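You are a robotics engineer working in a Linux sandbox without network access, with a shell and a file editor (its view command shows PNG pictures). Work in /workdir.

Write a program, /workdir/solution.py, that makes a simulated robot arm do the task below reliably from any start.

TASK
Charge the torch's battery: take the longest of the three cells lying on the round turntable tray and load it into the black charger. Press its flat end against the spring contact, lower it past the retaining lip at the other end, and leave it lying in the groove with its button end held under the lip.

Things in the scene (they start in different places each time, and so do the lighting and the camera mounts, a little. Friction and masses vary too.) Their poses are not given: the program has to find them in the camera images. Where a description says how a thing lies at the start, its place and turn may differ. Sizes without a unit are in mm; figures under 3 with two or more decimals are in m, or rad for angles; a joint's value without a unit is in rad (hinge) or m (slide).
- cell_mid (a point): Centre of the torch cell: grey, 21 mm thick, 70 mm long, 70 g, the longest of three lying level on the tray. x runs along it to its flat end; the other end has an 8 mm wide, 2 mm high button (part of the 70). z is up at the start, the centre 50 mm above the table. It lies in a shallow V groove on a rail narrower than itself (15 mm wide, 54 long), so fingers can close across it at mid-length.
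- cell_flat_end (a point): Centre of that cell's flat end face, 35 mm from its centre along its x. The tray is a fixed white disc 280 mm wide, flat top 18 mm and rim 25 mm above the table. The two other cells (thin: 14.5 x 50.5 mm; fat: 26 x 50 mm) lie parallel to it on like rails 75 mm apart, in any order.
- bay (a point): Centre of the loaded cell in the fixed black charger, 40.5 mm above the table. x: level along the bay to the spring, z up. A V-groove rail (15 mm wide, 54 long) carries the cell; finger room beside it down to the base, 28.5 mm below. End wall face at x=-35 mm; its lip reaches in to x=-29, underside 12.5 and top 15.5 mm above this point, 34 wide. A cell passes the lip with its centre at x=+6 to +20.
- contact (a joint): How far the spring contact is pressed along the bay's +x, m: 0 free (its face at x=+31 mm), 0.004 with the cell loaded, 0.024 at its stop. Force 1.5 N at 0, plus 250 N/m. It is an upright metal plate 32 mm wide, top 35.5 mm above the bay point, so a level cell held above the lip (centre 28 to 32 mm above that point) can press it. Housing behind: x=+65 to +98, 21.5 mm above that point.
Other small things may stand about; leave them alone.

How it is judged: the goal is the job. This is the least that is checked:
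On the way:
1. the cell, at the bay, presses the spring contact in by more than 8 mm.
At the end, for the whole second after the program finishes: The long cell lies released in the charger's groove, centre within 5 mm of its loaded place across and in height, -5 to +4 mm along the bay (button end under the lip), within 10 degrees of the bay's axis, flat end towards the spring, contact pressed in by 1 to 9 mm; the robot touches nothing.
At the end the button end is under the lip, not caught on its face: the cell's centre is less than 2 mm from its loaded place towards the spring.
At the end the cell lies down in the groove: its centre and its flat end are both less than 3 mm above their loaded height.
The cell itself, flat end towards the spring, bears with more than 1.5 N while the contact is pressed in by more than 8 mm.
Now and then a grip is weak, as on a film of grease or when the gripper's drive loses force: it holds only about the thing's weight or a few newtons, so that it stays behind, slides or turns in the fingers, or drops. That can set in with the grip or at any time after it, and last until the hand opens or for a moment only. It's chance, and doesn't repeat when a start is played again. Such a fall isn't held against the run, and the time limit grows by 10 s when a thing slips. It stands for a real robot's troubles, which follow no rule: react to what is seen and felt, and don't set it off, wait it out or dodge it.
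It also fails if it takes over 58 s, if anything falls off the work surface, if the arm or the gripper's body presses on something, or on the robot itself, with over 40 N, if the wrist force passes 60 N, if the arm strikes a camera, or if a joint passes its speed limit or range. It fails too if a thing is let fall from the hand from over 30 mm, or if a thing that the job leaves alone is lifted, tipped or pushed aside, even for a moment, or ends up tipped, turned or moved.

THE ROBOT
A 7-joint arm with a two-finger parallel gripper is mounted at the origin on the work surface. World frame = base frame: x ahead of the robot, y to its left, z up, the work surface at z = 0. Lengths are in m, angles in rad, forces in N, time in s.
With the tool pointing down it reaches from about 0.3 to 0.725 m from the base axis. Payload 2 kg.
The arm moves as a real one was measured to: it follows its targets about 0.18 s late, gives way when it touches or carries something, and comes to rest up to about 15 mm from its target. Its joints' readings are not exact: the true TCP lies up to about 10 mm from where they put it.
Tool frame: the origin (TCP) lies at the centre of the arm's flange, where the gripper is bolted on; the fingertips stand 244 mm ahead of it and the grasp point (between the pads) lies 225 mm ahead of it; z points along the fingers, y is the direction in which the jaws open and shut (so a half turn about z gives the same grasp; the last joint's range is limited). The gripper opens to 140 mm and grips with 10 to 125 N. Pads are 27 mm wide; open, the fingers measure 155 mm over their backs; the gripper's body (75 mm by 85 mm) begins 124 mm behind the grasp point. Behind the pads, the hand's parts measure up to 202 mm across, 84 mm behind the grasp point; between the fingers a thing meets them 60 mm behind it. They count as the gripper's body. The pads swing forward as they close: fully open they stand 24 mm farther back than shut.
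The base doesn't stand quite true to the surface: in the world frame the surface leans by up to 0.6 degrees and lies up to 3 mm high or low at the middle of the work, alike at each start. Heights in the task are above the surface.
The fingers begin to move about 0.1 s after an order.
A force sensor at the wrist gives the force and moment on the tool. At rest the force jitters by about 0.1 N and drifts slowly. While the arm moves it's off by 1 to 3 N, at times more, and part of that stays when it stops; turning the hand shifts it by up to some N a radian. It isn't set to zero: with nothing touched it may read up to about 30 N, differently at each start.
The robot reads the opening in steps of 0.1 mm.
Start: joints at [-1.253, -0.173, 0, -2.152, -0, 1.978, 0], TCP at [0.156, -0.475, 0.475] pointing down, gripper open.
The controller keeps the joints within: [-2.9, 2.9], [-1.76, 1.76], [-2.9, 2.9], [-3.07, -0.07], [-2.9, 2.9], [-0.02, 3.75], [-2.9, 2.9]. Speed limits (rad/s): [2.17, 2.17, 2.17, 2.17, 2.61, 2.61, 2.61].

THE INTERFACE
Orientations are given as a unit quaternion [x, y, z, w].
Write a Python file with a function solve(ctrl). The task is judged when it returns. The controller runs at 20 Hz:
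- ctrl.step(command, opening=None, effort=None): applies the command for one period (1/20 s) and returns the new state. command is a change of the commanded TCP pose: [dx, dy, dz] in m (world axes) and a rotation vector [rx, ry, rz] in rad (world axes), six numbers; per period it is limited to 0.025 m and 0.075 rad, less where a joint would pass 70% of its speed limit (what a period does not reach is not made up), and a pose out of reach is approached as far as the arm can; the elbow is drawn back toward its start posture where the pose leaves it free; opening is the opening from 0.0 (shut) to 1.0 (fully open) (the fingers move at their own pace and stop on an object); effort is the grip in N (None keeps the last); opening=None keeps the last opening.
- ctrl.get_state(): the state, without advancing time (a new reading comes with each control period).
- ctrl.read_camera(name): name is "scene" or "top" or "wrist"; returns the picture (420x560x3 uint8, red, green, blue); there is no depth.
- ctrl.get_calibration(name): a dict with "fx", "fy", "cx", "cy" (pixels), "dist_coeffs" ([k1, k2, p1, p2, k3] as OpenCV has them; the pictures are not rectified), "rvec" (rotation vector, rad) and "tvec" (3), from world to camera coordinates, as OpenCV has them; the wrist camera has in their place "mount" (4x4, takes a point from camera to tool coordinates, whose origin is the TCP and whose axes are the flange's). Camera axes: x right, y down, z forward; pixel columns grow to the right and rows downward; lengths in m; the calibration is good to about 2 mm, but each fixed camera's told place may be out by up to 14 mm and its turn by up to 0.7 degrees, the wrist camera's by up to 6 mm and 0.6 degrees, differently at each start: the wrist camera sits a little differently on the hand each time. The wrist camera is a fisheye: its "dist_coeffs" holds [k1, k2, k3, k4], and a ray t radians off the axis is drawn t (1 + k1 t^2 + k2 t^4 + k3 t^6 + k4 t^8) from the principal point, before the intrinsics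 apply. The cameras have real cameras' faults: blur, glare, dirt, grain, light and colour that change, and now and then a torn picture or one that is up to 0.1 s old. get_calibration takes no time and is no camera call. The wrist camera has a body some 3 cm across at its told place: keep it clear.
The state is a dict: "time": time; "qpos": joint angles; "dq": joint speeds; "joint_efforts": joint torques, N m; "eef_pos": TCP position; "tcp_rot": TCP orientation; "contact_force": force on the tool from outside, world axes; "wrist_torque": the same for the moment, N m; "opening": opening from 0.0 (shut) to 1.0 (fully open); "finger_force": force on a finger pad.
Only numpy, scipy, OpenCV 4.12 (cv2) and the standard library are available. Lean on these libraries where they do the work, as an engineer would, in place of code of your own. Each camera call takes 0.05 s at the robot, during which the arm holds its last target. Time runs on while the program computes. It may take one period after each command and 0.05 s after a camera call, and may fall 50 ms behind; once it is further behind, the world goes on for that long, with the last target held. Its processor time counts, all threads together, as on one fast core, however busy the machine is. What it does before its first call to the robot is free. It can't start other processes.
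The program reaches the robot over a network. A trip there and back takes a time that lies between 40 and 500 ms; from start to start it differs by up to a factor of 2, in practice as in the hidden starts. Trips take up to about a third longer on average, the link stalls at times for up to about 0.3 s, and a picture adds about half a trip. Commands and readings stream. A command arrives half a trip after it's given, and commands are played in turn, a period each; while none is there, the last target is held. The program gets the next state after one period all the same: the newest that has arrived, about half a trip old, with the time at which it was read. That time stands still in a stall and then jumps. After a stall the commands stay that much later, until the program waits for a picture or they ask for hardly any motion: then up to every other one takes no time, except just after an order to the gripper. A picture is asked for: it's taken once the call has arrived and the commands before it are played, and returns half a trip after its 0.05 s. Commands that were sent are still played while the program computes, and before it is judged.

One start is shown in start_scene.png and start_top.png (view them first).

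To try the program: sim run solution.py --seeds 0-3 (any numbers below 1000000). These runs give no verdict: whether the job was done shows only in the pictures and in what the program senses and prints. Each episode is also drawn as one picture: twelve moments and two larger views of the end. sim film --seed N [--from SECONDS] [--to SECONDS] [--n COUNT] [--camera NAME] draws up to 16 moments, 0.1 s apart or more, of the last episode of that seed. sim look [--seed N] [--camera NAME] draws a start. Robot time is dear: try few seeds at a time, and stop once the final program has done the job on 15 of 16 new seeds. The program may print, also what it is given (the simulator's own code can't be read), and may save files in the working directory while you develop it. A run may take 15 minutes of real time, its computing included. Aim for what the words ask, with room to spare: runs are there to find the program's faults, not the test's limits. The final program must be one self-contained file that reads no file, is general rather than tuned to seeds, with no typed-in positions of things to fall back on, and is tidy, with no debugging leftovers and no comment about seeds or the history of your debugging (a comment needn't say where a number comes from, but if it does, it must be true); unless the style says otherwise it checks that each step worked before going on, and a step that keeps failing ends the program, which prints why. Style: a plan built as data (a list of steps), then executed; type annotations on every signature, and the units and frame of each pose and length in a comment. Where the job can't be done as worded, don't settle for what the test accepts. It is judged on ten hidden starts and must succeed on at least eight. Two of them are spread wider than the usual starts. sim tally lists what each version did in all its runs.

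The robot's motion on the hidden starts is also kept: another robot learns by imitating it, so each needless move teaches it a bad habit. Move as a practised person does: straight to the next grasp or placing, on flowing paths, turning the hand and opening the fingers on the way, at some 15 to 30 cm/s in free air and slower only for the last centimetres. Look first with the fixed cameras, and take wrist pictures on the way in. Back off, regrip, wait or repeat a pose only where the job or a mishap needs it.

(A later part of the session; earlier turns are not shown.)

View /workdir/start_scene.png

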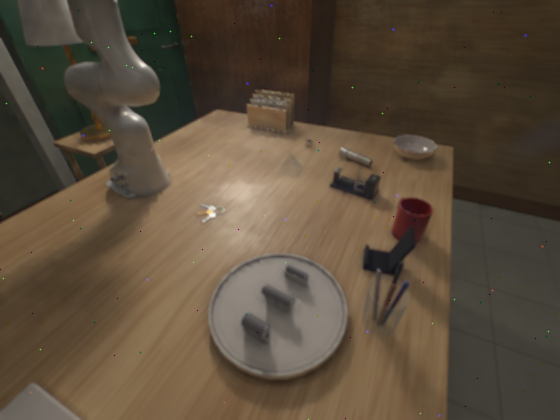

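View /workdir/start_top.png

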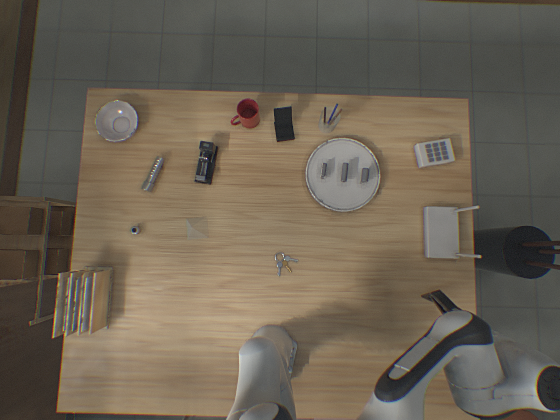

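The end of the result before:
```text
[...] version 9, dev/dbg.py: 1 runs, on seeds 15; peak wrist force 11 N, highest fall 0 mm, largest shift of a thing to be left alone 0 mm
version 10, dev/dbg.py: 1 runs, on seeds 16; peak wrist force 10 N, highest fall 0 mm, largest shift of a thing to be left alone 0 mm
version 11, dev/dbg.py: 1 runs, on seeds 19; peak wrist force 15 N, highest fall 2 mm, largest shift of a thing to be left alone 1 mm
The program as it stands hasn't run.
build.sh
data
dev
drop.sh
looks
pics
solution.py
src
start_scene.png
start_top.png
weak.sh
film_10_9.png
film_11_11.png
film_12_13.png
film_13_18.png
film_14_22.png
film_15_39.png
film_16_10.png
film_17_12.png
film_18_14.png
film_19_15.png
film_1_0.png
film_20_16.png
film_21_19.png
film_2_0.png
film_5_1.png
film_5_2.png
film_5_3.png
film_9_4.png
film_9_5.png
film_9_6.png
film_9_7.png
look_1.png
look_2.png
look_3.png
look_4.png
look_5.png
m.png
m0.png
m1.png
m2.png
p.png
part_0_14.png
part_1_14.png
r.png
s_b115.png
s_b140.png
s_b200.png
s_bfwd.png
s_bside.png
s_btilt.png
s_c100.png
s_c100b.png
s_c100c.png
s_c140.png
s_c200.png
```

```bash
cd /workdir && cat src/d_find.py | sed -n 95,420p
```

```bash
cd /workdir && cat src/e_arm.py
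```

```bash
cd /workdir && cat src/f_job.py
```

```text

def match_row(view: View, frame: Array, turns: Sequence[float], reach: float) -> tuple[float, Tray]:
    """Score and layout of the best row of cells near a tray pose turned by one of `turns` (rad)."""
    layouts = [Tray(turned(frame, turn), slots)
               for turn in turns for slots in permutations((-1, 0, 1))]
    options = [(tray.frame, joined([edges.placed(rail_place(i, tray.slots[i]))
                                    for i, edges in enumerate(row_edges(view, tray))]))
               for tray in layouts]
    score, index, frame = best_placing(view, view.grey, options, reach)
    return score, Tray(frame, layouts[index].slots)


def spot_tray(view: View) -> Tray:
    """Find the tray and its row of cells in the top camera's picture."""
    pitch = 4 * MM
    radius = np.hypot(*np.mgrid[-40:41, -40:41])
    disc = np.clip(TRAY_RADIUS / pitch - radius + 0.5, 0, 1).astype(np.float32)
    responses = outline_response(area_plan(view, view.blue, TRAY_RIM, pitch), [disc])
    score, _, pixel = peaks(responses, 1, 1)[0]
    if score < 0.15:
        raise StepFailed("the top camera does not show the tray")
    centre = AREA @ pose((*pixel * pitch, 0))

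    pitch, count = 2.5 * MM, 50
    corner = centre @ pose((-count * pitch, -count * pitch, RAIL_HEIGHT))
    plan = view.plan(view.grey, corner, pitch, (2 * count + 1,) * 2)
    yaws = np.radians(np.arange(-90, 90, 5))
    bars = -outline_response(plan, [bar_mask(55 * MM, 20 * MM, yaw, pitch) for yaw in yaws])
    bars = [cv2.dilate(bar, np.ones((5, 5))) for bar in bars]
    rails = np.arange(-1, 2)[:, None] * RAIL_SPACING / pitch
    rows = [sample(bar, count + (rails * (-np.sin(yaw), np.cos(yaw)))[None]).sum()
            for bar, yaw in zip(bars, yaws)]
    return match_row(view, turned(centre, yaws[np.argmax(rows)]),
                     np.radians([-5, -2.5, 0, 2.5, 5]), 3)[1]


def charger_likeness(view: View, bay: Array) -> float:
    """Correlation of the picture with the black and lighter parts of a charger at that pose."""
    low, high = CHARGER_BOXES[0]
    x, y = np.meshgrid(np.linspace(low[0] + 4 * MM, high[0] - 4 * MM, 48),
                       np.linspace(low[1] + 7 * MM, high[1] - 7 * MM, 16))
    points = np.c_[x.ravel(), y.ravel(), np.full(x.size, high[2])]
    parts = ray_hits(eye_in(view, bay), points, CHARGER_BOXES).argmin(axis=1)
    tones = CHARGER_SHADES[parts].reshape(x.shape)
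    grey = sample(view.grey, view.project(transform(bay, points))[None]).ravel()
    return float(np.corrcoef(cv2.GaussianBlur(tones, (0, 0), 1.3).ravel(), grey)[0, 1])


def spot_charger(view: View) -> Array:
    """Find the bay's pose in the top camera's picture."""
    pitch = 4 * MM
    low, high = CHARGER_BOXES[0]
    yaws = np.radians(np.arange(-90, 90, 10))
    masks = [bar_mask(*(high - low)[:2], yaw, pitch) for yaw in yaws]
    responses = -outline_response(area_plan(view, view.grey, 20 * MM, pitch), masks)
    candidates = []
    for _, layer, pixel in peaks(responses, 3, 15):
        for half_turn in (0, np.pi):
            middle = AREA @ level((*pixel * pitch, BAY_HEIGHT), yaws[layer] + half_turn)
            bay = middle @ pose((-(low[0] + high[0]) / 2, 0, 0))
            edges = charger_edges(eye_in(view, bay), 4 * MM)
            options = [(turned(bay, turn), edges) for turn in np.radians([-4, 0, 4])]
            score, _, bay = best_placing(view, view.grey, options, 4)
            if np.hypot(*bay[:2, 3]) < REACH:
                candidates.append((score + charger_likeness(view, bay), bay))
    score, bay = max(candidates, key=lambda candidate: candidate[0], default=(0, AREA))
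    if score < 0.5:
        raise StepFailed("the top camera does not show the charger")
    return bay


def measure_mount(rgb: Array, calibration: dict[str, Any]) -> tuple[Array, float]:
    """The wrist camera's pose in the tool frame, from the open pads, and the fit's support."""
    told = np.asarray(calibration["mount"], float)
    view, pads = View(rgb, calibration, told), pad_edges()

    def model(x: Array) -> Edges:
        return pads.placed(told @ inv(told @ pose(x[:3], x[3:])))

    fits = []
    for depth in (0, -4 * MM, 4 * MM):
        guess = np.array([0, 0, depth, 0, 0, 0])
        fits.append(fit_edges(view, [(view.grey, 1.0)], model, guess, np.repeat([3 * MM, 0.005], 3),
                              best_shift(view, view.grey, model(guess), 18)[1], (8, 5, 3, 2.5)))
        if fits[-1].support > 0.95:
            break
    fit = max(fits, key=lambda fit: fit.support)
    return told @ pose(fit.values[:3], fit.values[3:]), fit.support


def find_row(view: View, rough: Tray) -> Tray:
    """Search a wrist picture for the tray and its cells, near where the top camera put them."""
    rim = rim_edges(90)
    frame = best_placing(view, view.blue, [(rough.frame, rim)], 45)[2]
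    fit = fit_edges(view, [(view.blue, 0.7)], lambda x: rim.placed(frame @ pose(x)), np.zeros(3),
                    np.full(3, 10 * MM), reaches=(8, 4))
    return match_row(view, frame @ pose(fit.values), np.radians([-6, -3, 0, 3, 6]), 7)[1]


def measure_tray(view: View, tray: Tray, cells: Sequence[int]) -> tuple[Tray, float]:
    """The tray fitted to its rim and some of its cells in a wrist picture, and the support."""
    rim, outlines = rim_edges(120), row_edges(view, tray, 1)

    def layout(x: Array) -> Tray:
        return Tray(tray.frame @ pose(x[:3], x[3:6]), tray.slots, tray.slides + x[6:])

    def model(x: Array) -> Edges:
        trial = layout(x)
        return joined([rim.placed(trial.frame)] + [outlines[i].placed(trial.cell(i)) for i in cells])

    spread = np.r_[np.full(3, 8 * MM), 0.01, 0.01, 0.05, np.full(3, 4 * MM)]
    fit = fit_edges(view, [(view.blue, 0.7), (view.grey, 0.7)], model, np.zeros(9), spread,
                    reaches=(7, 4, 2.5))
    return layout(fit.values), fit.support


def measure_bay(view: View, rough: Array, doubt: float, height_doubt: float) -> tuple[Array, float]:
    """The bay's pose as a wrist picture shows it, and the fit's support.

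    `doubt` and `height_doubt` (m) say how far the rough pose may be out, level and in height.
    """
    edges = charger_edges(eye_in(view, rough))
    turns = np.radians([-5, -2.5, 0, 2.5, 5] if doubt > 5 * MM else [0])
    options = [(turned(rough, turn), edges[::2]) for turn in turns]
    bay = best_placing(view, view.grey, options, doubt * WRIST_SCALE)[2]
    edges = charger_edges(eye_in(view, bay))
    kinds = [(view.grey, swelling) for swelling in (1.0, 3.0, 3.0, 3.0)]
    fit = fit_edges(view, kinds, lambda x: edges.placed(bay @ level(x[:3], x[3])), np.zeros(4),
                    np.array([5 * MM, 5 * MM, height_doubt, 0.05]), reaches=(5, 3.5, 2.5))
    return bay @ level(fit.values[:3], fit.values[3]), fit.support


def match_cell(view: View, image: Array, rough: Array, turns: Sequence[float],
               reach: float) -> tuple[float, Array]:
    """Score and pose of the best dark, level cell within `reach` pixels of a rough pose.

    The ends weigh as much as the sides, which tells the cell from longer and shorter things.
    """
    edges = cell_edges(eye_in(view, rough))
    edges = joined([edges, edges[2 * SIDE_EDGES:]])
    score, _, cell = best_placing(view, image, [(turned(rough, turn), edges) for turn in turns], reach)
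    return score, cell


def measure_cell(view: View, image: Array, rough: Array) -> tuple[Array, float]:
    """The pose of a cell that lies level near a rough pose, and how well it matches (to 1)."""
    score, cell = match_cell(view, image, rough, np.radians(np.arange(-20, 21, 5)), 40)
    edges = cell_edges(eye_in(view, cell))
    fit = fit_edges(view, [(image, 0.7)], lambda x: edges.placed(cell @ level((*x[:2], 0), x[2])),
                    np.zeros(3), np.array([3 * MM, 3 * MM, 0.07]), reaches=(4, 2.5))
    return cell @ level((*fit.values[:2], 0), fit.values[2]), score


def measure_on_rail(view: View, rail: Array) -> tuple[Array, float]:
    """The pose of the cell along its rail's pose, and how well it matches (to 1).

    Both ends must show, because the empty rail's shadow can pass for the cell's sides.
    """
    edges = cell_edges(eye_in(view, rail))
    cuts = [SIDE_EDGES, 2 * SIDE_EDGES, 2 * SIDE_EDGES + END_EDGES]
    options = []
    for slide in MM * np.arange(-24, 24.1, 0.75):
        cell = rail @ pose((slide, 0, 0))
        pixels, normals = in_picture(view, edges.placed(cell))
        rises = contrast(view.grey, pixels[:, None], normals)
        scores = [part.mean() for part in np.split(rises, cuts)]
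        options.append((np.mean(scores), 1.6 * min(scores[2:]), cell))
    overall, ends, cell = max(options, key=lambda option: option[0])
    return cell, float(min(overall, ends))


def bar_places(view: View) -> list[Array]:
    """Poses on the table (z = 0) of the things in a picture that look most like the cell."""
    pitch, height = 3 * MM, 20 * MM
    yaws = np.radians(np.arange(-90, 90, 10))
    masks = [bar_mask(2 * CELL_HALF, 2 * CELL_RADIUS, yaw, pitch) for yaw in yaws]
    responses = -outline_response(area_plan(view, view.ground, height, pitch), masks)
    v, u = np.mgrid[:responses.shape[1]:5, :responses.shape[2]:5]
    seen = view.sees(transform(AREA, np.c_[u.ravel() * pitch, v.ravel() * pitch,
                                           np.full(u.size, height)]))
    responses *= cv2.resize(seen.reshape(u.shape).astype(np.float32), responses.shape[:0:-1])
    return [AREA @ level((*pixel * pitch, 0), yaws[layer])
            for _, layer, pixel in peaks(responses, 14, 8)]


def end_jut(view: View, cell: Array, sign: int) -> float:
    """How far (m) the middle of an end of the cell on its rail juts out; nan if unclear.

    `sign` picks the end along the pose's x. A button shows about 2 mm, a flat end none. The
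    cell's darker side is used, because a highlight hides the shoulder on the other.
    """
    end_in_view = sign * eye_in(view, cell)[0] > CELL_HALF

    def outline(inner: float, outer: float, near: float, reach: float) -> tuple[float, float]:
        y = np.linspace(inner, outer, 6)
        z = np.sqrt(CELL_RADIUS ** 2 - y ** 2) * (-1 if end_in_view else 1)
        points = transform(cell, np.c_[np.full(6, sign * near), y, z])
        pixels = view.project(points)
        stride = view.project(points + sign * MM * cell[:3, 0]) - pixels
        scale = np.linalg.norm(stride, axis=1).mean()
        offset, found = edge_offsets(view.grey, pixels, stride / scale, reach, pooled=True)
        brightness = sample(view.grey, (pixels - 3 * stride)[None]).mean()
        return brightness, near + offset[0] / scale * MM if found[0] else np.nan

    _, shoulder, side = min((*outline(side * 6 * MM, side * 8.5 * MM, CELL_HALF - MM, 6), side)
                            for side in (-1, 1))
    if np.isnan(shoulder):
        return np.nan
    jut = outline(0, side * 2.5 * MM, shoulder + 0.7 * MM, 4)[1] - shoulder
    return jut if -0.7 * MM < jut < 3.7 * MM else np.nan  # anything else is a shadow's edge


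def contact_travel(view: View, bay: Array) -> float:
    """How far (m) the contact is pressed, from its plate's bright top edge; nan if unclear."""
    pitch, start, free = 0.25 * MM, 28 * MM, 33 * MM  # m: `free` is that edge's middle, unpressed
    strip = view.plan(view.grey, bay @ pose((start, -14 * MM, 35.5 * MM)), pitch, (100, 112))
    profile = uniform_filter1d(np.percentile(strip, 25, axis=0), 10)
    if profile.max() < 1.15 * np.median(profile):
        return np.nan
    return start + profile.argmax() * pitch - free
```

```text


# ---------------------------------------------------------------- the arm

# Modified Denavit-Hartenberg table: link length (m), link twist (rad), joint offset (m).
LINKS = np.array([[0, 0, 0.333], [0, -1, 0], [0, 1, 0.316], [0.0825, 1, 0], [-0.0825, -1, 0.384],
                  [0, 1, 0], [0.088, 1, 0.107]]) * (1, np.pi / 2, 1)
# The servo is a spring and a damper in each joint and another pair at the flange, and each
# joint has dry friction. These are rounded from, or agree with, the arm's logged motion.
JOINT_STIFFNESS = np.array([40, 30, 50, 25, 35, 25, 10])      # N m/rad
JOINT_DAMPING = np.array([4, 6, 5, 5, 3, 2, 1])               # N m s/rad
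FLANGE_STIFFNESS = np.repeat([400, 15], 3)                    # N/m, N m/rad
FLANGE_DAMPING = np.repeat([37, 2], 3)                        # N s/m, N m s/rad
JOINT_FRICTION = np.array([0.75, 1.0, 0.7, 1.15, 0.95, 0.42, 0.48])  # N m
MOVING_MASS = 4.0     # kg: the part of the arm's inertia that is allowed for
ELBOW_RETURN = 0.035  # share of joint 3's angle that the controller takes back each period
# Measured with the wrist camera, and refined during the job: the true joint angles less their
# readings (rad), how far they may be out, and the table's lean (rotation vector, rad, world).
JOINT_OFFSETS = np.array([0, 0, -0.003, -0.008, 0.027, 0, -0.015])
OFFSET_SPREAD = np.array([0.003, 0.003, 0.003, 0.004, 0.01, 0.008, 0.006])
TABLE_LEAN = pose(turn=(0.009, 0.006, 0))


def kinematics(joints: Array) -> tuple[Array, Array]:
    """The tool's pose and its Jacobian (world axes) for some joint angles (rad)."""
    frame, frames = np.eye(4), []
    for angle, (length, link_twist, offset) in zip(joints, LINKS):
        c, s, ct, st = np.cos(angle), np.sin(angle), np.cos(link_twist), np.sin(link_twist)
        frame = frame @ np.array([[c, -s, 0, length], [s * ct, c * ct, -st, -offset * st],
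                                  [s * st, c * st, ct, offset * ct], [0, 0, 0, 1]])
        frames.append(frame)
    axes, origins = np.array(frames)[:, :3, 2], np.array(frames)[:, :3, 3]
    return frame, np.vstack([np.cross(axes, frame[:3, 3] - origins).T, axes.T])


def path_through(start: Array, end: Array, handles: Sequence[Array], speed: float,
                 last_speed: float, run_in: Array | None = None) -> list[Array]:
    """One hand pose a period along a Bezier curve between two poses, from rest to rest.

    `handles` are the curve's inner control points and `run_in` is a straight last stretch
    (m, world). The hand cruises at `speed` and slows to `last_speed` (m/s) for that stretch or
    the last centimetre. It turns on the way, in the sense that its last joint allows.
    """
    run_in = np.zeros(3) if run_in is None else run_in
    control = np.array([start[:3, 3], *handles, end[:3, 3] - run_in])
    points = np.vstack([BPoly(control[:, None], [0, 1])(np.linspace(0, 1, 200)), end[:3, 3]])
    run = np.r_[0, np.cumsum(np.linalg.norm(np.diff(points, axis=0), axis=1) + 1e-7)]
    length, slow = run[-1], max(np.linalg.norm(run_in), 10 * MM)
    spin = wrist_angle(end) + bearing(end) - wrist_angle(start) - bearing(start)
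    tilt = twist(level((0, 0, 0), spin) @ start, end)[3:]
    speed = min(speed, 0.75 * length / (abs(spin) + 1e-6))  # keeps the turn under 1.2 rad/s
    covered = [0.0]
    while covered[-1] < length:
        braking = np.sqrt(last_speed ** 2 + 2 * 0.5 * max(length - covered[-1] - slow, 0))
        covered.append(covered[-1] + PERIOD * min(speed, braking, 0.8 * PERIOD * len(covered)))
    covered = np.pad(np.minimum(covered, length), (1, 2), mode="edge")
    covered = uniform_filter1d(covered, 5, mode="nearest")
    spots = np.array([np.interp(covered, run, axis) for axis in points.T]).T
    progress = np.minimum(covered / (length - np.linalg.norm(run_in)), 1)
    shares = progress ** 2 * (3 - 2 * progress)
    unturned = pose(-start[:3, 3]) @ start
    return [pose(spot, share * tilt) @ level((0, 0, 0), share * spin) @ unturned
            for spot, share in zip(spots, shares)]


class Arm:
    """Makes the hand follow poses closely in spite of the soft servo and the joints' friction."""

    def __init__(self, ctrl: Any) -> None:
        self.ctrl = ctrl
        self.state = ctrl.get_state()
        self.offsets = JOINT_OFFSETS  # rad: true joint angles less their readings
        self.lag = 5                # periods from giving a command to reading its effect
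        self.goals = [np.array(self.state["qpos"])] * 30  # rad: wanted readings, newest last
        self.commanded = kinematics(self.goals[-1])[0]    # tool pose, as the controller reckons it
        self.sliding = np.zeros(7)  # -1 to 1: how far each joint's friction is being offset
        self.trim = np.zeros(7)     # rad: slowly learnt offset of the commanded angles
        self.load = np.zeros(3)     # N, world axes: force that the hand is to exert
        self.zero_force = np.array(self.state["contact_force"])
        self.forces = [self.zero_force] * 3
        self.opening: float | None = None
        self.effort: float | None = None

    def tool_at(self, readings: Array) -> Array:
        """The tool's true pose for some joint readings (rad)."""
        return kinematics(readings + self.offsets)[0]

    @property
    def hand(self) -> Array:
        """The hand's pose as last read."""
        return self.tool_at(self.state["qpos"]) @ HAND_IN_TOOL

    @property
    def goal(self) -> Array:
        """The hand's pose as last asked for."""
        return self.tool_at(self.goals[-1]) @ HAND_IN_TOOL

    @property
    def gap(self) -> float:
        """Distance between the pads (m)."""
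        return self.state["opening"] * FULL_OPENING

    @property
    def force(self) -> Array:
        """Force on the hand since `tare` (N, world axes)."""
        return np.mean(self.forces, axis=0) - self.zero_force

    def tare(self) -> None:
        """Take the present force reading as touching nothing."""
        self.zero_force = np.mean(self.forces, axis=0)

    def set_gap(self, gap: float, effort: float | None = None) -> None:
        """Order the pads to a distance (m), and a grip (N), with the next command."""
        self.opening, self.effort = gap / FULL_OPENING, effort

    def step(self, hand: Array, learn: bool = True) -> None:
        """Spend one period going to a hand pose. With `learn`, steady errors are worked off."""
        wanted, joints = hand @ inv(HAND_IN_TOOL), self.goals[-1]
        for elbow_return in (ELBOW_RETURN, 0):
            tool, jacobian = kinematics(joints + self.offsets)
            inverse = np.linalg.pinv(jacobian)
            moving = inverse @ jacobian  # keeps the part of a joint motion that moves the tool
            joints = (joints + inverse @ twist(tool, wanted)
                      - elbow_return * joints[2] * (np.eye(7) - moving)[2])
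        speed = (joints - self.goals[-1]) / PERIOD
        speeding_up = jacobian[:3] @ (joints - 2 * self.goals[-1] + self.goals[-2]) / PERIOD ** 2
        self.goals = self.goals[1:] + [joints]

        # The delay varies, so the reading is compared with the nearest goal of about its age.
        errors = (np.array(self.goals[-self.lag - 5:1 - self.lag]) - self.state["qpos"]) @ moving
        error = errors[np.linalg.norm(errors, axis=1).argmin()]
        self.sliding += 0.5 * (np.clip((0.3 * speed + error) / 0.003, -1, 1) - self.sliding)
        travel = jacobian[:3] @ (joints - self.goals[-self.lag - 5])
        if learn and np.linalg.norm(travel) < 0.07 * (self.lag + 4) * PERIOD:
            self.trim = np.clip(self.trim + PERIOD * np.clip(error, -0.008, 0.008), -0.015, 0.015)

        def servo(at_joints: Array, at_flange: Array) -> Array:
            return np.diag(at_joints) + jacobian.T @ (at_flange[:, None] * jacobian)

        wrench = np.r_[self.load + MOVING_MASS * speeding_up, np.cross(hand[:3, 3] - wanted[:3, 3], self.load)]
        torque = (JOINT_FRICTION * self.sliding + jacobian.T @ wrench
                  + servo(JOINT_DAMPING, FLANGE_DAMPING) @ speed * 0.65)
        lead = np.linalg.solve(servo(JOINT_STIFFNESS, FLANGE_STIFFNESS), torque)
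        change = twist(self.commanded, kinematics(joints + lead + self.trim)[0])
        change *= min(1, 0.024 / (np.linalg.norm(change[:3]) + 1e-9),
                      0.06 / (np.linalg.norm(change[3:]) + 1e-9))
        self.commanded = twisted(self.commanded, change)
        self.state = self.ctrl.step(change, self.opening, self.effort)
        self.opening = self.effort = None
        self.forces = self.forces[1:] + [np.array(self.state["contact_force"])]

    def brake(self) -> None:
        """Bring a move that is broken off to rest smoothly."""
        stride = twist(self.tool_at(self.goals[-2]) @ HAND_IN_TOOL, self.goal)
        for share in np.linspace(1, 0, int(np.linalg.norm(stride[:3]) / (2.5 * MM)) + 2)[1:-1]:
            self.step(twisted(self.goal, share * stride))

    def picture(self, camera: str) -> Array:
        """Take a picture; all commands have been played by then."""
        rgb = self.ctrl.read_camera(camera)
        self.state = self.ctrl.get_state()
        self.forces = self.forces[-1:] + [np.array(self.state["contact_force"])] * 2
        self.goals = self.goals[-1:] * len(self.goals)
        return rgb
```

```text


# ---------------------------------------------------------------- the job

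GRIP_FORCE = 60.0        # N
CELL_WEIGHT = 0.7        # N
FORCE_LIMIT = 25.0       # N on the hand, at which any move is given up
TIP_REACH = 19 * MM      # m from the grasp point down to the shut fingertips
WRIST_RANGE = 2.5        # rad either way that `wrist_angle` may take
HOVER = 70 * MM          # m above a grasp or a release, from where the wrist camera looks
CRUISE, NEAR = 0.27, 0.16  # m/s, in free air and over the things
UP = np.array([0.0, 0, 1])

# Places of the cell's centre (m, bay frame).
LOOK_PLACE = MM * np.array([-22, 75, 70])  # y is on the side from which the hand comes
LINE_UP_X, TOUCH_X, PRESSED_X = -12 * MM, -4 * MM, 14 * MM
PRESS_Z = 32 * MM
BUTTON_DOWN = 0.01  # rad of pitch, which helps the button end under the lip

# The best-seen point of each fixed thing (m, in its own frame).
MARKS = {"tray": MM * np.array([0, 0, 35]), "bay": MM * np.array([-37, 0, 15.5])}


def spring_force(x: float) -> float:
    """The contact's push (N) on a cell whose centre is at `x` (m, bay frame)."""
    travel = max(x - TOUCH_X, 0)
    return min(750 * travel, 1.5) + 250 * travel


@dataclass
class Grip:
    """A way to hold the cell."""
    held: Array   # the cell's pose in the hand frame
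    width: float  # m: the cell's size between the pads
    gap: float    # m between the pads on the way down

    @property
    def by_ends(self) -> bool:
        """Whether the pads press on the cell's ends, not its sides."""
        return self.width > 2 * CELL_RADIUS


@dataclass
class Sighting:
    """A fixed thing's mark in a wrist picture."""
    thing: str
    readings: Array  # rad, joints
    point: Array     # m, camera frame


def fit_sightings(sightings: Sequence[Sighting], mount: Array) -> tuple[Array, dict[str, Array]]:
    """Joint offsets (rad) and marks (m, world) that agree best with all the sightings."""
    first = {seen.thing: transform(kinematics(seen.readings + JOINT_OFFSETS)[0] @ mount, seen.point)
             for seen in sightings}

    def unpack(x: Array) -> tuple[Array, dict[str, Array]]:
        marks = np.array(list(first.values())) + MM * x[7:].reshape(-1, 3)
        return JOINT_OFFSETS + OFFSET_SPREAD * x[:7], dict(zip(first, marks))

    def misfits(x: Array) -> Array:
        offsets, marks = unpack(x)
        rows = [x[:7]]
        for seen in sightings:
            camera = kinematics(seen.readings + offsets)[0] @ mount
            error = transform(inv(camera), marks[seen.thing]) - seen.point
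            ray = seen.point / np.linalg.norm(seen.point)
            rows += [(error - error @ ray * ray) / (0.7 * MM), [error @ ray / (2 * MM)]]
        return np.concatenate(rows)

    return unpack(least_squares(misfits, np.zeros(7 + 3 * len(first)), method="lm", xtol=1e-2).x)


class Job:
    """What is known of the scene, and the actions that the plan's steps call."""

    start_view: View  # the top camera's first picture
    mount: Array      # the wrist camera's pose in the tool frame
    tray: Tray
    bay: Array        # pose
    cell: Array       # pose in which the cell last lay, or from which it fell
    grip: Grip

    def __init__(self, ctrl: Any) -> None:
        self.arm = Arm(ctrl)
        self.calibrations = {name: ctrl.get_calibration(name) for name in ("top", "wrist")}
        self.sightings: list[Sighting] = []
        self.holding = False
        self.firm_gap = 0.0  # m between the pads at full grip; it shrinks as the cell nears the tips
        self.spun = False    # whether the cell turned so far in a fall that its ends may be swapped
        self.ruled_out: list[Array] = []  # poses where the cell was sought in vain

    # ------------------------------------------------------------ seeing

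    def top_view(self) -> View:
        """Take a picture with the top camera."""
        calibration = self.calibrations["top"]
        camera = inv(pose(calibration["tvec"], calibration["rvec"]))
        return View(self.arm.picture("top"), calibration, camera)

    def wrist_view(self) -> View:
        """Take a picture with the wrist camera, noting what the hand hides."""
        rgb = self.arm.picture("wrist")
        tool = self.arm.tool_at(self.arm.state["qpos"])
        view = View(rgb, self.calibrations["wrist"], tool @ self.mount)
        view.blocks.append((tool, gripper_boxes(self.arm.gap)))
        if self.holding:
            view.blocks.append((self.arm.hand @ self.grip.held, cell_box()))
        return view

    def look_for(self, name: str, measure: Callable[[View], tuple[Any, float]], enough: float,
                 failure: type[StepFailed] = StepFailed) -> tuple[View, Any]:
        """A wrist picture and what `measure` makes of it; a poor picture is taken again."""
        for _ in range(3):
            view = self.wrist_view()
            result, quality = measure(view)
            note('  look',name,quality*100) #DEV
            if quality >= enough:
                return view, result
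        raise failure(f"the wrist camera does not show {name}")

    def sighted(self, thing: str, view: View, frame: Array) -> None:
        """Take in a fixed thing's pose as just measured, and refine the joint offsets with it."""
        point = transform(inv(view.camera) @ frame, MARKS[thing])
        self.sightings.append(Sighting(thing, np.array(self.arm.state["qpos"]), point))
        self.arm.offsets, marks = fit_sightings(self.sightings, self.mount)
        frames = {"tray": self.tray.frame, "bay": self.bay, thing: frame}
        for name, mark in marks.items():
            frames[name] = turned(pose(mark) @ TABLE_LEAN, yaw_of(frames[name])) @ pose(-MARKS[name])
        note('  sighted',thing,(self.arm.offsets-JOINT_OFFSETS)*1e3,frames[thing][:3,3]*1e3,twist(frame,frames[thing])[:3]*1e3) #DEV
        if "bay" not in marks:  # the top camera errs about alike for both things
            bay = self.bay[:2, 3] + frames["tray"][:2, 3] - self.tray.frame[:2, 3]
            self.tray.frame = frames["tray"]
            frames["bay"] = self.on_table(level((*bay, 0), yaw_of(self.bay)), BAY_HEIGHT)
        self.tray.frame, self.bay = frames["tray"], frames["bay"]

    # ------------------------------------------------------------ the lie of the land

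    def on_table(self, frame: Array, height: float) -> Array:
        """The pose with the same place and heading that stands `height` (m) above the table."""
        out = turned(pose(frame[:3, 3]) @ TABLE_LEAN, yaw_of(frame))
        return raised(out, height - transform(inv(self.tray.frame), out[:3, 3])[2])

    def heights(self, points: Array) -> Array:
        """Height (m above the table) of the tray, rails, other cells and charger at world points."""
        x, y, _ = transform(inv(self.tray.frame), points).T
        radius = np.hypot(x, y)
        tops = np.select([radius < TRAY_RADIUS - 9 * MM, radius < TRAY_RADIUS], [TRAY_FLOOR, TRAY_RIM])
        for which, slot in enumerate(self.tray.slots):
            half_width, top = (CELL_SIZES[which, 0] + 3 * MM, 66 * MM) if which else (7.5 * MM, 42 * MM)
            tops[(abs(x) < 28 * MM) & (abs(y - slot * RAIL_SPACING) < half_width)] = top
        in_bay = transform(inv(self.bay), points)[:, None, :2]
        over = np.all((in_bay > CHARGER_BOXES[:, 0, :2]) & (in_bay < CHARGER_BOXES[:, 1, :2]), axis=2)
        return np.maximum(tops, (over * (CHARGER_BOXES[:, 1, 2] + BAY_HEIGHT)).max(axis=1))

    def on_tray(self, cell: Array) -> bool:
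        """Whether a pose lies over the tray."""
        return apart(cell, self.tray.frame) < TRAY_RADIUS

    def on_rail(self, cell: Array) -> bool:
        """Whether a pose lies along our cell's rail on the tray."""
        local = inv(self.tray.cell()) @ cell
        return bool(abs(local[0, 3]) < 30 * MM and abs(local[1, 3]) < 10 * MM and abs(local[1, 0]) < 0.25)

    def resting(self, cell: Array) -> Array:
        """The pose of a cell that lies at this place and heading on whatever is there."""
        if self.on_rail(cell):
            local = inv(self.tray.cell()) @ cell
            return self.tray.cell() @ level((local[0, 3], 0, 0), np.pi * (local[0, 0] < 0))
        if self.on_tray(cell):
            return self.on_table(cell, TRAY_FLOOR + CELL_RADIUS)
        return self.on_table(cell, CELL_RADIUS + min(self.heights(cell[None, :3, 3])[0], 12 * MM))

    def backdrop(self, view: View, cell: Array) -> Array:
        """The version of a picture in which a cell lying at that pose stands out darkest."""
        if self.on_tray(cell):
            return view.grey
        return np.sqrt(view.ground) * view.warmth ** 2 / 2000

    def choose_grip(self) -> Grip:
        """Across the lying cell if the wrist and the neighbours allow, else by its ends."""
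        depth = 13 * MM if self.on_rail(self.cell) else 7.5 * MM  # fingertips under the cell's centre
        tip_height = transform(inv(self.tray.frame), self.cell[:3, 3])[2] - depth

        def grip(yaw: float, shift: float, width: float, room: float) -> Grip:
            held = level((shift, 0, depth - TIP_REACH + pad_retreat(width)), yaw)
            return Grip(held, width, width + room)

        def hindrance(option: Grip) -> float:
            hand = self.cell @ inv(option.held)
            x, y = np.meshgrid(np.linspace(-14 * MM, 14 * MM, 7),
                               np.linspace(option.width / 2, option.gap / 2 + 8 * MM, 6))
            pads = np.c_[np.tile(x.ravel(), 2), np.r_[y.ravel(), -y.ravel()], np.zeros(2 * x.size)]
            overlap = np.maximum(self.heights(transform(hand, pads)) - tip_height, 0).mean()
            return overlap + 10 * (abs(wrist_angle(hand)) > WRIST_RANGE)

        options = [grip(0, 0, 2 * CELL_RADIUS, room) for room in (26 * MM, 12 * MM)]
        end_turns = sorted((np.pi / 2, -np.pi / 2), key=lambda yaw: max(
            abs(wrist_angle(turned(place, -yaw))) for place in (self.cell, self.tray.cell())))
        options += [grip(end_turns[0], shift, 2 * CELL_HALF, 18 * MM) for shift in (0, 8 * MM, -8 * MM)]
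        return min(options, key=hindrance)

    # ------------------------------------------------------------ moving

    def hand_for(self, x: float, y: float, z: float) -> Array:
        """The hand's pose that puts the held cell's centre at a place (m, bay frame)."""
        return self.bay @ pose((x, y, z), (0, -BUTTON_DOWN, 0)) @ inv(self.grip.held)

    def cell_place(self, hand: Array) -> Array:
        """Where (m, bay frame) a hand pose puts the held cell's centre."""
        return (inv(self.bay) @ hand @ self.grip.held)[:3, 3]

    def follow(self, path: Sequence[Array], load: Callable[[Array], Array] | None = None,
               until: Callable[[], bool] | None = None, learn: bool = True,
               limit: float = FORCE_LIMIT) -> bool:
        """Follow hand poses, watching the grip and the force; True if `until` ended the move.

        `load` gives for a pose the force (N, world axes) that the hand must exert there.
        """
        arm = self.arm
        for hand in path:
            arm.load = self.holding * CELL_WEIGHT * UP + (load(hand) if load else 0)
            arm.step(hand, learn)
            if self.holding and arm.gap < self.grip.width - 9 * MM:
                self.lose_cell()
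            if arm.state["finger_force"] > 0.97 * GRIP_FORCE:
                self.firm_gap = max(self.firm_gap, arm.gap)
            if np.linalg.norm(arm.force) > limit:
                arm.load = np.zeros(3)
                for retreat in path_through(arm.goal, raised(arm.hand, 15 * MM), [], NEAR, 0.1):
                    arm.step(retreat, False)
                raise (CellAskew if self.holding else GraspMissed)("the hand met an obstacle")
            if until and until():
                return True
        return False

    def lose_cell(self) -> None:
        """Stop, now that the fingers have shut on nothing, and say where the cell should be."""
        place = self.arm.hand @ self.grip.held
        self.holding = False
        self.arm.brake()
        if apart(place, self.cell) < 20 * MM:
            raise GraspMissed("the cell stayed behind")
        self.cell = place
        raise CellLost("the cell slipped out of the fingers")

    def travel(self, hand: Array, run_in: Array | None = None, last_speed: float = 0.08) -> None:
        """Arc over the things on the table to a hand pose, and let the arm settle there."""
        start = self.arm.goal
        rise = min(apart(start, hand), 0.12)
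        handles = [start[:3, 3] + UP * np.clip(0.17 - start[2, 3], 0, rise + 0.04),
                   hand[:3, 3] + UP * np.clip(0.14 - hand[2, 3], rise / 6, 0.1)]
        self.follow(path_through(start, hand, handles, CRUISE, last_speed, run_in) + [hand] * 3)

    def hover_pose(self, ahead: float = 15 * MM) -> Array:
        """The hand's pose over the lying cell, `ahead` (m) of the grasp along the hand's x."""
        return self.cell @ inv(self.grip.held) @ pose((ahead, 0, HOVER))

    def hover_over_cell(self) -> None:
        """Go to where the wrist camera sees the lying cell between the open fingers."""
        self.grip = self.choose_grip()
        self.arm.set_gap(max(75 * MM, self.grip.gap + 20 * MM))
        self.travel(self.hover_pose())

    def check_ends(self, view: View) -> None:
        """See the button at the end near the camera; if in doubt, compare with the other end."""
        if self.grip.by_ends or not self.on_rail(self.cell):
            return
        near = end_jut(view, self.cell, -1)
        note('  jut',near*1e3) #DEV
        in_doubt, self.spun = near < 0.8 * MM or (self.spun and np.isnan(near)), False
        if in_doubt:
            beyond = self.hover_pose(0.11)
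            self.follow(path_through(self.arm.goal, beyond, [], NEAR, 0.08) + [beyond] * 3)
            far = end_jut(self.wrist_view(), self.cell, 1)
            note('  far jut',far*1e3) #DEV
            if far > np.fmax(near + 0.5 * MM, 1 * MM):
                self.cell = turned(self.cell, np.pi)
                raise GraspMissed("the cell lies the other way round")

    def close_fingers(self) -> None:
        """Order the grip and keep still while the fingers close."""
        self.arm.set_gap(0, GRIP_FORCE)
        self.follow([self.arm.goal] * 6)

    def grip_is_good(self) -> bool:
        """Whether the fingers press firmly on something of the cell's size."""
        return (abs(self.arm.gap - self.grip.width + 3 * MM) < 5 * MM
                and self.arm.state["finger_force"] > GRIP_FORCE / 3)

    def confirm_grip(self, failure: type[StepFailed]) -> None:
        """Go on as soon as the readings show the cell gripped; let go if they do not."""
        if not (self.grip_is_good()
                or self.follow([self.arm.goal] * (self.arm.lag + 6), until=self.grip_is_good)):
            self.open_fingers(self.grip.gap)
            raise failure("the fingers did not close firmly on the cell")
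        self.holding, self.firm_gap = True, 0.0

    def open_fingers(self, gap: float) -> None:
< truncated lines 299-316 >
...          raise StepFailed("the wrist camera does not show the fingers")
        self.tray, self.bay = spot_tray(self.start_view), spot_charger(self.start_view)
        self.cell = self.tray.cell()

    def reach_over_tray(self) -> None:
        """Go over the longest cell and measure it, with the tray, from close by."""
        self.hover_over_cell()
        view, tray = self.look_for(
            "the tray", lambda view: measure_tray(view, find_row(view, self.tray), range(3)), 0.55)
        self.tray.slots, self.tray.slides = tray.slots, tray.slides
        self.sighted("tray", view, tray.frame)
        self.cell = self.tray.cell()
        self.check_ends(view)

    def grasp(self) -> None:
        """Come down round the cell and grip it."""
        arm = self.arm
        self.grip = self.choose_grip()
        hand = self.cell @ inv(self.grip.held)
        arm.tare()
        arm.set_gap(self.grip.gap)
        handles = [hand[:3, 3] + UP * (HOVER - 5 * MM)] * (1 + (apart(arm.goal, hand) > 35 * MM))
        self.follow(path_through(arm.goal, hand, handles, NEAR, 0.06, -20 * MM * UP), limit=12)
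        self.close_fingers()
        if len(self.sightings) == 1:  # a second sighting of the tray shows how the hand leans
            view = self.wrist_view()
            tray, support = measure_tray(view, self.tray, (1, 2))
            note('  look tray again',support*100) #DEV
            if support > 0.55:
                self.sighted("tray", view, tray.frame)
                self.cell = self.tray.cell()
        self.confirm_grip(GraspMissed)
        x, y, z, _, pitch, _ = twist(np.eye(4), inv(arm.hand) @ turned(self.cell, -yaw_of(self.grip.held)))
        self.grip.held = turned(pose((x, 0, z), (0, pitch, 0)), yaw_of(self.grip.held))
        note('  held',np.array([x,y,z,pitch])*1e3,arm.gap*1e3) #DEV
        for neighbour in map(self.tray.cell, (1, 2)):  # a fallen cell may lie under another's side
            x, y, _ = transform(inv(neighbour), self.cell[:3, 3])
            if abs(x) < 65 * MM and abs(y) < 30 * MM:
                aside = pose(np.copysign(12 * MM, y) * neighbour[:3, 1] + 2 * MM * UP) @ arm.goal
                self.follow(path_through(arm.goal, aside, [], 0.06, 0.06))

    def carry(self) -> None:
        """Bring the cell beside the bay, measure the bay, and check the grip."""
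        if self.grip.by_ends:
            raise CellAskew("the cell could only be taken by its ends")
        if self.spun:
            raise CellAskew("the cell's ends can only be told apart on its rail")
        side = np.copysign(1, self.cell_place(self.arm.goal)[1])
        self.travel(self.hand_for(*LOOK_PLACE * (1, side, 1)))
        view, bay = self.look_for(
            "the charger", lambda view: measure_bay(view, self.bay, 22 * MM, 1.5 * MM), 0.5)
        note('  bay moved',twist(self.bay,bay)*1e3,self.arm.gap*1e3) #DEV
        self.sighted("bay", view, bay)
        if not self.grip_is_good():
            raise CellAskew("the grip has lost its force")
        if self.arm.gap < self.firm_gap - 0.55 * MM:
            raise CellAskew("the cell has slid towards the fingertips")

    def spring_load(self, hand: Array) -> Array:
        """The force (N, world axes) with which the hand must meet the spring at a pose."""
        return spring_force(self.cell_place(hand)[0]) * self.bay[:3, 0]

    def push(self) -> float:
        """The felt force (N) of the spring on the held cell."""
        return float(-self.arm.force @ self.bay[:3, 0])

    def press(self) -> None:
        """Swing the cell into line above the lip and press the contact in with its flat end."""
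        arm = self.arm

        def zero_before_touch() -> bool:
            if self.cell_place(arm.hand)[0] < TOUCH_X - 4 * MM and np.linalg.norm(arm.force) < 3:
                arm.tare()
            return False

        arm.tare()
        pressed = self.hand_for(PRESSED_X, 0, PRESS_Z)
        handles = [self.hand_for(*place)[:3, 3] for place in
                   ((LOOK_PLACE[0], 0, PRESS_Z + 22 * MM), (LOOK_PLACE[0], 0, PRESS_Z))]
        path = path_through(arm.goal, pressed, handles, NEAR, 0.045,
                            (PRESSED_X - LINE_UP_X) * self.bay[:3, 0])
        self.follow(path + [pressed] * 3, self.spring_load, zero_before_touch)
        view = self.wrist_view()
        bay, support = measure_bay(view, self.bay, 4 * MM, 1 * MM)
        note('  pressed',support*100,twist(self.bay,bay)*1e3,self.cell_place(arm.hand)*1e3,arm.force@self.bay[:3,:3]) #DEV
        if support > 0.6:
            self.sighted("bay", view, bay)
        shortfall = spring_force(PRESSED_X) - self.push()
        if shortfall > 2.2:
            back = self.hand_for(LINE_UP_X, 0, PRESS_Z + 10 * MM)
            self.follow(path_through(arm.goal, back, [], NEAR, 0.08))
            self.grip.held = pose((-min(shortfall / 250, 15 * MM), 0, 0)) @ self.grip.held
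            raise CellAskew("the cell did not press the contact in")

    def lower(self) -> None:
        """Keep the contact pressed and lower the cell past the lip until it meets the groove."""
        arm = self.arm
        rubbing = 3.0  # N: the plate's upward drag, measured on the way down

        def has_landed() -> bool:
            nonlocal rubbing
            if 8 * MM < self.cell_place(arm.hand)[2] < 22 * MM:
                rubbing = min(arm.force[2], 4)
            return arm.force[2] > rubbing + 3

        bottom = self.hand_for(PRESSED_X, 0, -9 * MM)
        handles = [self.hand_for(PRESSED_X, 0, PRESS_Z - 6 * MM)[:3, 3]] * 2
        path = path_through(arm.goal, bottom, handles, 0.06, 0.025) + [bottom] * (arm.lag + 6)
        landed = self.follow(path, lambda hand: self.spring_load(hand) - 1.5 * UP, has_landed)
        height = self.cell_place(arm.hand)[2]
        note('  lowered',landed,rubbing,self.cell_place(arm.hand)*1e3,arm.force@self.bay[:3,:3],self.bay[:3,3]*1e3,self.tray.frame[:3,3]*1e3) #DEV
        if height > 12 * MM:
            raise CellAskew("the cell did not pass the lip")
        if not landed or height > 5 * MM or self.push() < 3:
            raise CellJammed("the cell did not come down level in the groove")
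        self.bay = raised(self.bay, height)

    def slide_home(self) -> None:
        """Bear down lightly and go back with the spring until the button end is under the lip."""
        arm = self.arm
        home = self.hand_for(-3 * MM, 0, -1 * MM)
        path = path_through(arm.goal, home, [], 0.05, 0.035) + [home] * (arm.lag + 6)
        arrived = self.follow(path, lambda hand: self.spring_load(hand) - 3 * UP - self.bay[:3, 0],
                              lambda: self.cell_place(arm.hand)[0] < 2.5 * MM, learn=False)
        note('  home',arrived,self.cell_place(arm.hand)*1e3,self.cell_place(arm.goal)*1e3,arm.force@self.bay[:3,:3]) #DEV
        if not arrived:
            raise CellJammed("the button end caught on the lip")

    def release(self) -> None:
        """Let go, lift the hand clear, and see that the cell lies loaded."""
        arm = self.arm
        note('  release',self.cell_place(arm.hand)*1e3) #DEV
        self.open_fingers(60 * MM)
        above = self.hand_for(0, 0, HOVER)
        self.follow(path_through(arm.goal, above, [], 0.2, 0.12) + [above] * 3)
        view, bay = self.look_for(
            "the charger", lambda view: measure_bay(view, self.bay, 4 * MM, 1 * MM), 0.5)
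        self.cell = bay
        travel = contact_travel(view, bay)
        note('  final',travel*1e3,arm.state['time']) #DEV
        if travel < 1.8 * MM:
            raise CellLost("the contact has sprung back")
        if travel > 6.8 * MM:
            raise CellJammed("the contact is pressed in further than a loaded cell holds it")
        if np.isnan(travel):
            print("The contact does not show clearly; going by what the hand felt.")

    # ------------------------------------------------------------ the remedies

    def is_untried(self, place: Array) -> bool:
        """Whether the cell has not yet been sought in vain at a pose."""
        return all(apart(place, other) > 15 * MM for other in self.ruled_out)

    def likely_cell(self, view: View) -> tuple[float, Array]:
        """Score and pose of the best cell in a picture that is not there in the first top one."""
        cell, score = measure_on_rail(view, self.tray.cell())
        if score > 0.25 and view.sees(cell[None, :3, 3])[0] and self.is_untried(cell):
            return 1.0, cell
        best = (0.0, self.cell)
        for place in bar_places(view):
            rough = self.resting(place)
            score, cell = match_cell(view, self.backdrop(view, rough), rough,
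                                     np.radians([-5, 0, 5]), 9 if view.fisheye else 3)
            known = (*map(self.tray.cell, range(3)), self.bay)
            if min(apart(cell, other) for other in known) < 12 * MM or not self.is_untried(cell):
                continue
            if not self.on_tray(cell):
                before = self.start_view
                score -= max(match_cell(before, self.backdrop(before, cell), cell, [0], 6)[0] - 0.2, 0)
            note('   cand',score*100,cell[:3,3]*1e3,np.degrees(yaw_of(cell))) #DEV
            best = max(best, (score, self.resting(cell)), key=lambda option: option[0])
        return best

    def search(self) -> None:
        """Rise over the place where the cell was lost and look for it."""
        self.arm.set_gap(FULL_OPENING)
        heading = yaw_of(self.cell)
        lookout = level((*self.cell[:2, 3], 0.2), yaw_of(self.arm.goal))
        self.travel(lookout)
        view = self.wrist_view()
        score, cell = self.likely_cell(view)
        if score < 0.4 and apart(lookout, self.bay) < 0.1 and self.is_untried(self.bay):
            self.ruled_out.append(self.bay)
            self.sighted("bay", *self.look_for(
                "the charger", lambda view: measure_bay(view, self.bay, 22 * MM, 1.5 * MM), 0.4))
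            raise CellJammed("it is not beside the charger, so it must lie in it")
        if score < 0.3:
            score, cell = self.likely_cell(self.top_view())
        if score < 0.2:
            raise StepFailed("neither the wrist nor the top camera shows the cell")
        if not 0.28 < np.hypot(*cell[:2, 3]) < REACH:
            raise StepFailed("the cell has rolled out of reach")
        agreement = np.cos(yaw_of(cell) - heading)
        self.cell = turned(cell, np.pi * (agreement < 0))
        self.spun = self.spun or abs(agreement) < np.cos(np.radians(30))

    def reach_again(self) -> None:
        """Go over the cell where it should now lie and measure it."""
        self.hover_over_cell()

        def measure(view: View) -> tuple[Array, float]:
            if self.on_rail(self.cell):
                return measure_on_rail(view, self.cell)
            return measure_cell(view, self.backdrop(view, self.cell), self.cell)

        try:
            view, cell = self.look_for("the cell", measure, 0.23, CellLost)
        except CellLost:
            self.ruled_out.append(self.cell)
            raise
        self.ruled_out.clear()
        self.cell = self.resting(cell)
        note('  cell',self.cell[:3,3]*1e3,np.degrees(yaw_of(cell)),self.on_rail(cell)) #DEV
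        self.check_ends(view)

    def take_out(self) -> None:
        """Grip the cell afresh where it sits in the charger and draw it from under the lip."""
        arm = self.arm
        if self.holding:
            self.open_fingers(40 * MM)
        self.grip = Grip(pose((0, 0, 13 * MM - TIP_REACH)), 2 * CELL_RADIUS, 44 * MM)
        arm.set_gap(self.grip.gap)
        hand = self.hand_for(2 * MM, 0, 3 * MM)
        if np.linalg.norm(self.cell_place(arm.goal)) > 40 * MM:
            self.travel(hand, -30 * MM * UP, 0.06)
        else:
            self.follow(path_through(arm.goal, hand, [], 0.06, 0.04))
        self.cell = self.bay
        self.close_fingers()
        self.confirm_grip(CellLost)
        clear = self.hand_for(12 * MM, 0, 3 * MM)
        self.follow(path_through(arm.goal, clear, [], 0.05, 0.04), self.spring_load, learn=False)
        self.follow(path_through(arm.goal, raised(clear, 45 * MM), [], 0.1, 0.1),
                    self.spring_load, learn=False)

    def put_back(self) -> None:
        """Lay the cell on its rail, which levels it, flat end forwards if the wrist allows."""
        arm = self.arm
        rail = self.tray.frame @ rail_place(0, self.tray.slots[0])
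        if abs(wrist_angle(rail @ inv(self.grip.held))) > WRIST_RANGE:
            rail = turned(rail, np.pi)
        hand = rail @ inv(self.grip.held)
        self.travel(raised(hand, 25 * MM))
        arm.tare()
        path = path_through(arm.goal, raised(hand, -22 * MM), [], 0.035, 0.035)
        self.follow(path + path[-1:] * arm.lag, until=lambda: arm.force[2] > 3)
        note('  put',twist(hand,arm.hand)*1e3,arm.force) #DEV
        self.follow(path_through(arm.goal, arm.hand, [], 0.08, 0.08), learn=False)
        self.open_fingers(self.grip.width + 10 * MM)
        self.cell = rail
        self.follow(path_through(arm.goal, self.hover_pose(), [hand[:3, 3] + HOVER * UP], NEAR, 0.08))


# ---------------------------------------------------------------- the plan

@dataclass(frozen=True)
class Step:
    """One step of the plan. Its action checks its own outcome and raises `StepFailed`."""
    name: str
    action: Callable[[Job], None]


LOADING = [
    Step("grasp the cell", Job.grasp),
    Step("carry it to the charger", Job.carry),
    Step("press the contact", Job.press),
    Step("lower it past the lip", Job.lower),
    Step("slide it under the lip", Job.slide_home),
    Step("let go and check", Job.release),
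]
PLAN = [Step("survey the table", Job.survey), Step("reach over the tray", Job.reach_over_tray), *LOADING]

# What replaces the rest of the plan after each kind of mishap; any other failed step is repeated.
RELOADING = [Step("reach for the cell again", Job.reach_again), *LOADING]
PUT_BACK = Step("lay the cell back on its rail", Job.put_back)
REMEDIES = {
    GraspMissed: RELOADING,
    CellLost: [Step("search for the cell", Job.search), *RELOADING],
    CellAskew: [PUT_BACK, *RELOADING],
    CellJammed: [Step("take the cell out", Job.take_out), PUT_BACK, *RELOADING],
}
MOST_FAILURES = 4  # of one step


def solve(ctrl: Any) -> None:
    """Run the plan, with a remedy for each mishap, until it is done or a step keeps failing."""
    job, pending = Job(ctrl), list(PLAN)
    failures: Counter[str] = Counter()
    while pending:
        step = pending[0]
        try:
            step.action(job)
            pending = pending[1:]
        except StepFailed as failure:
            print(f"Could not {step.name}: {failure}.")
            failures[step.name] += 1
            if failures[step.name] == MOST_FAILURES:
                print(f"Giving up: this step has failed {MOST_FAILURES} times.")
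                return
            pending = REMEDIES.get(type(failure), pending)
    print("The cell is loaded.")
```

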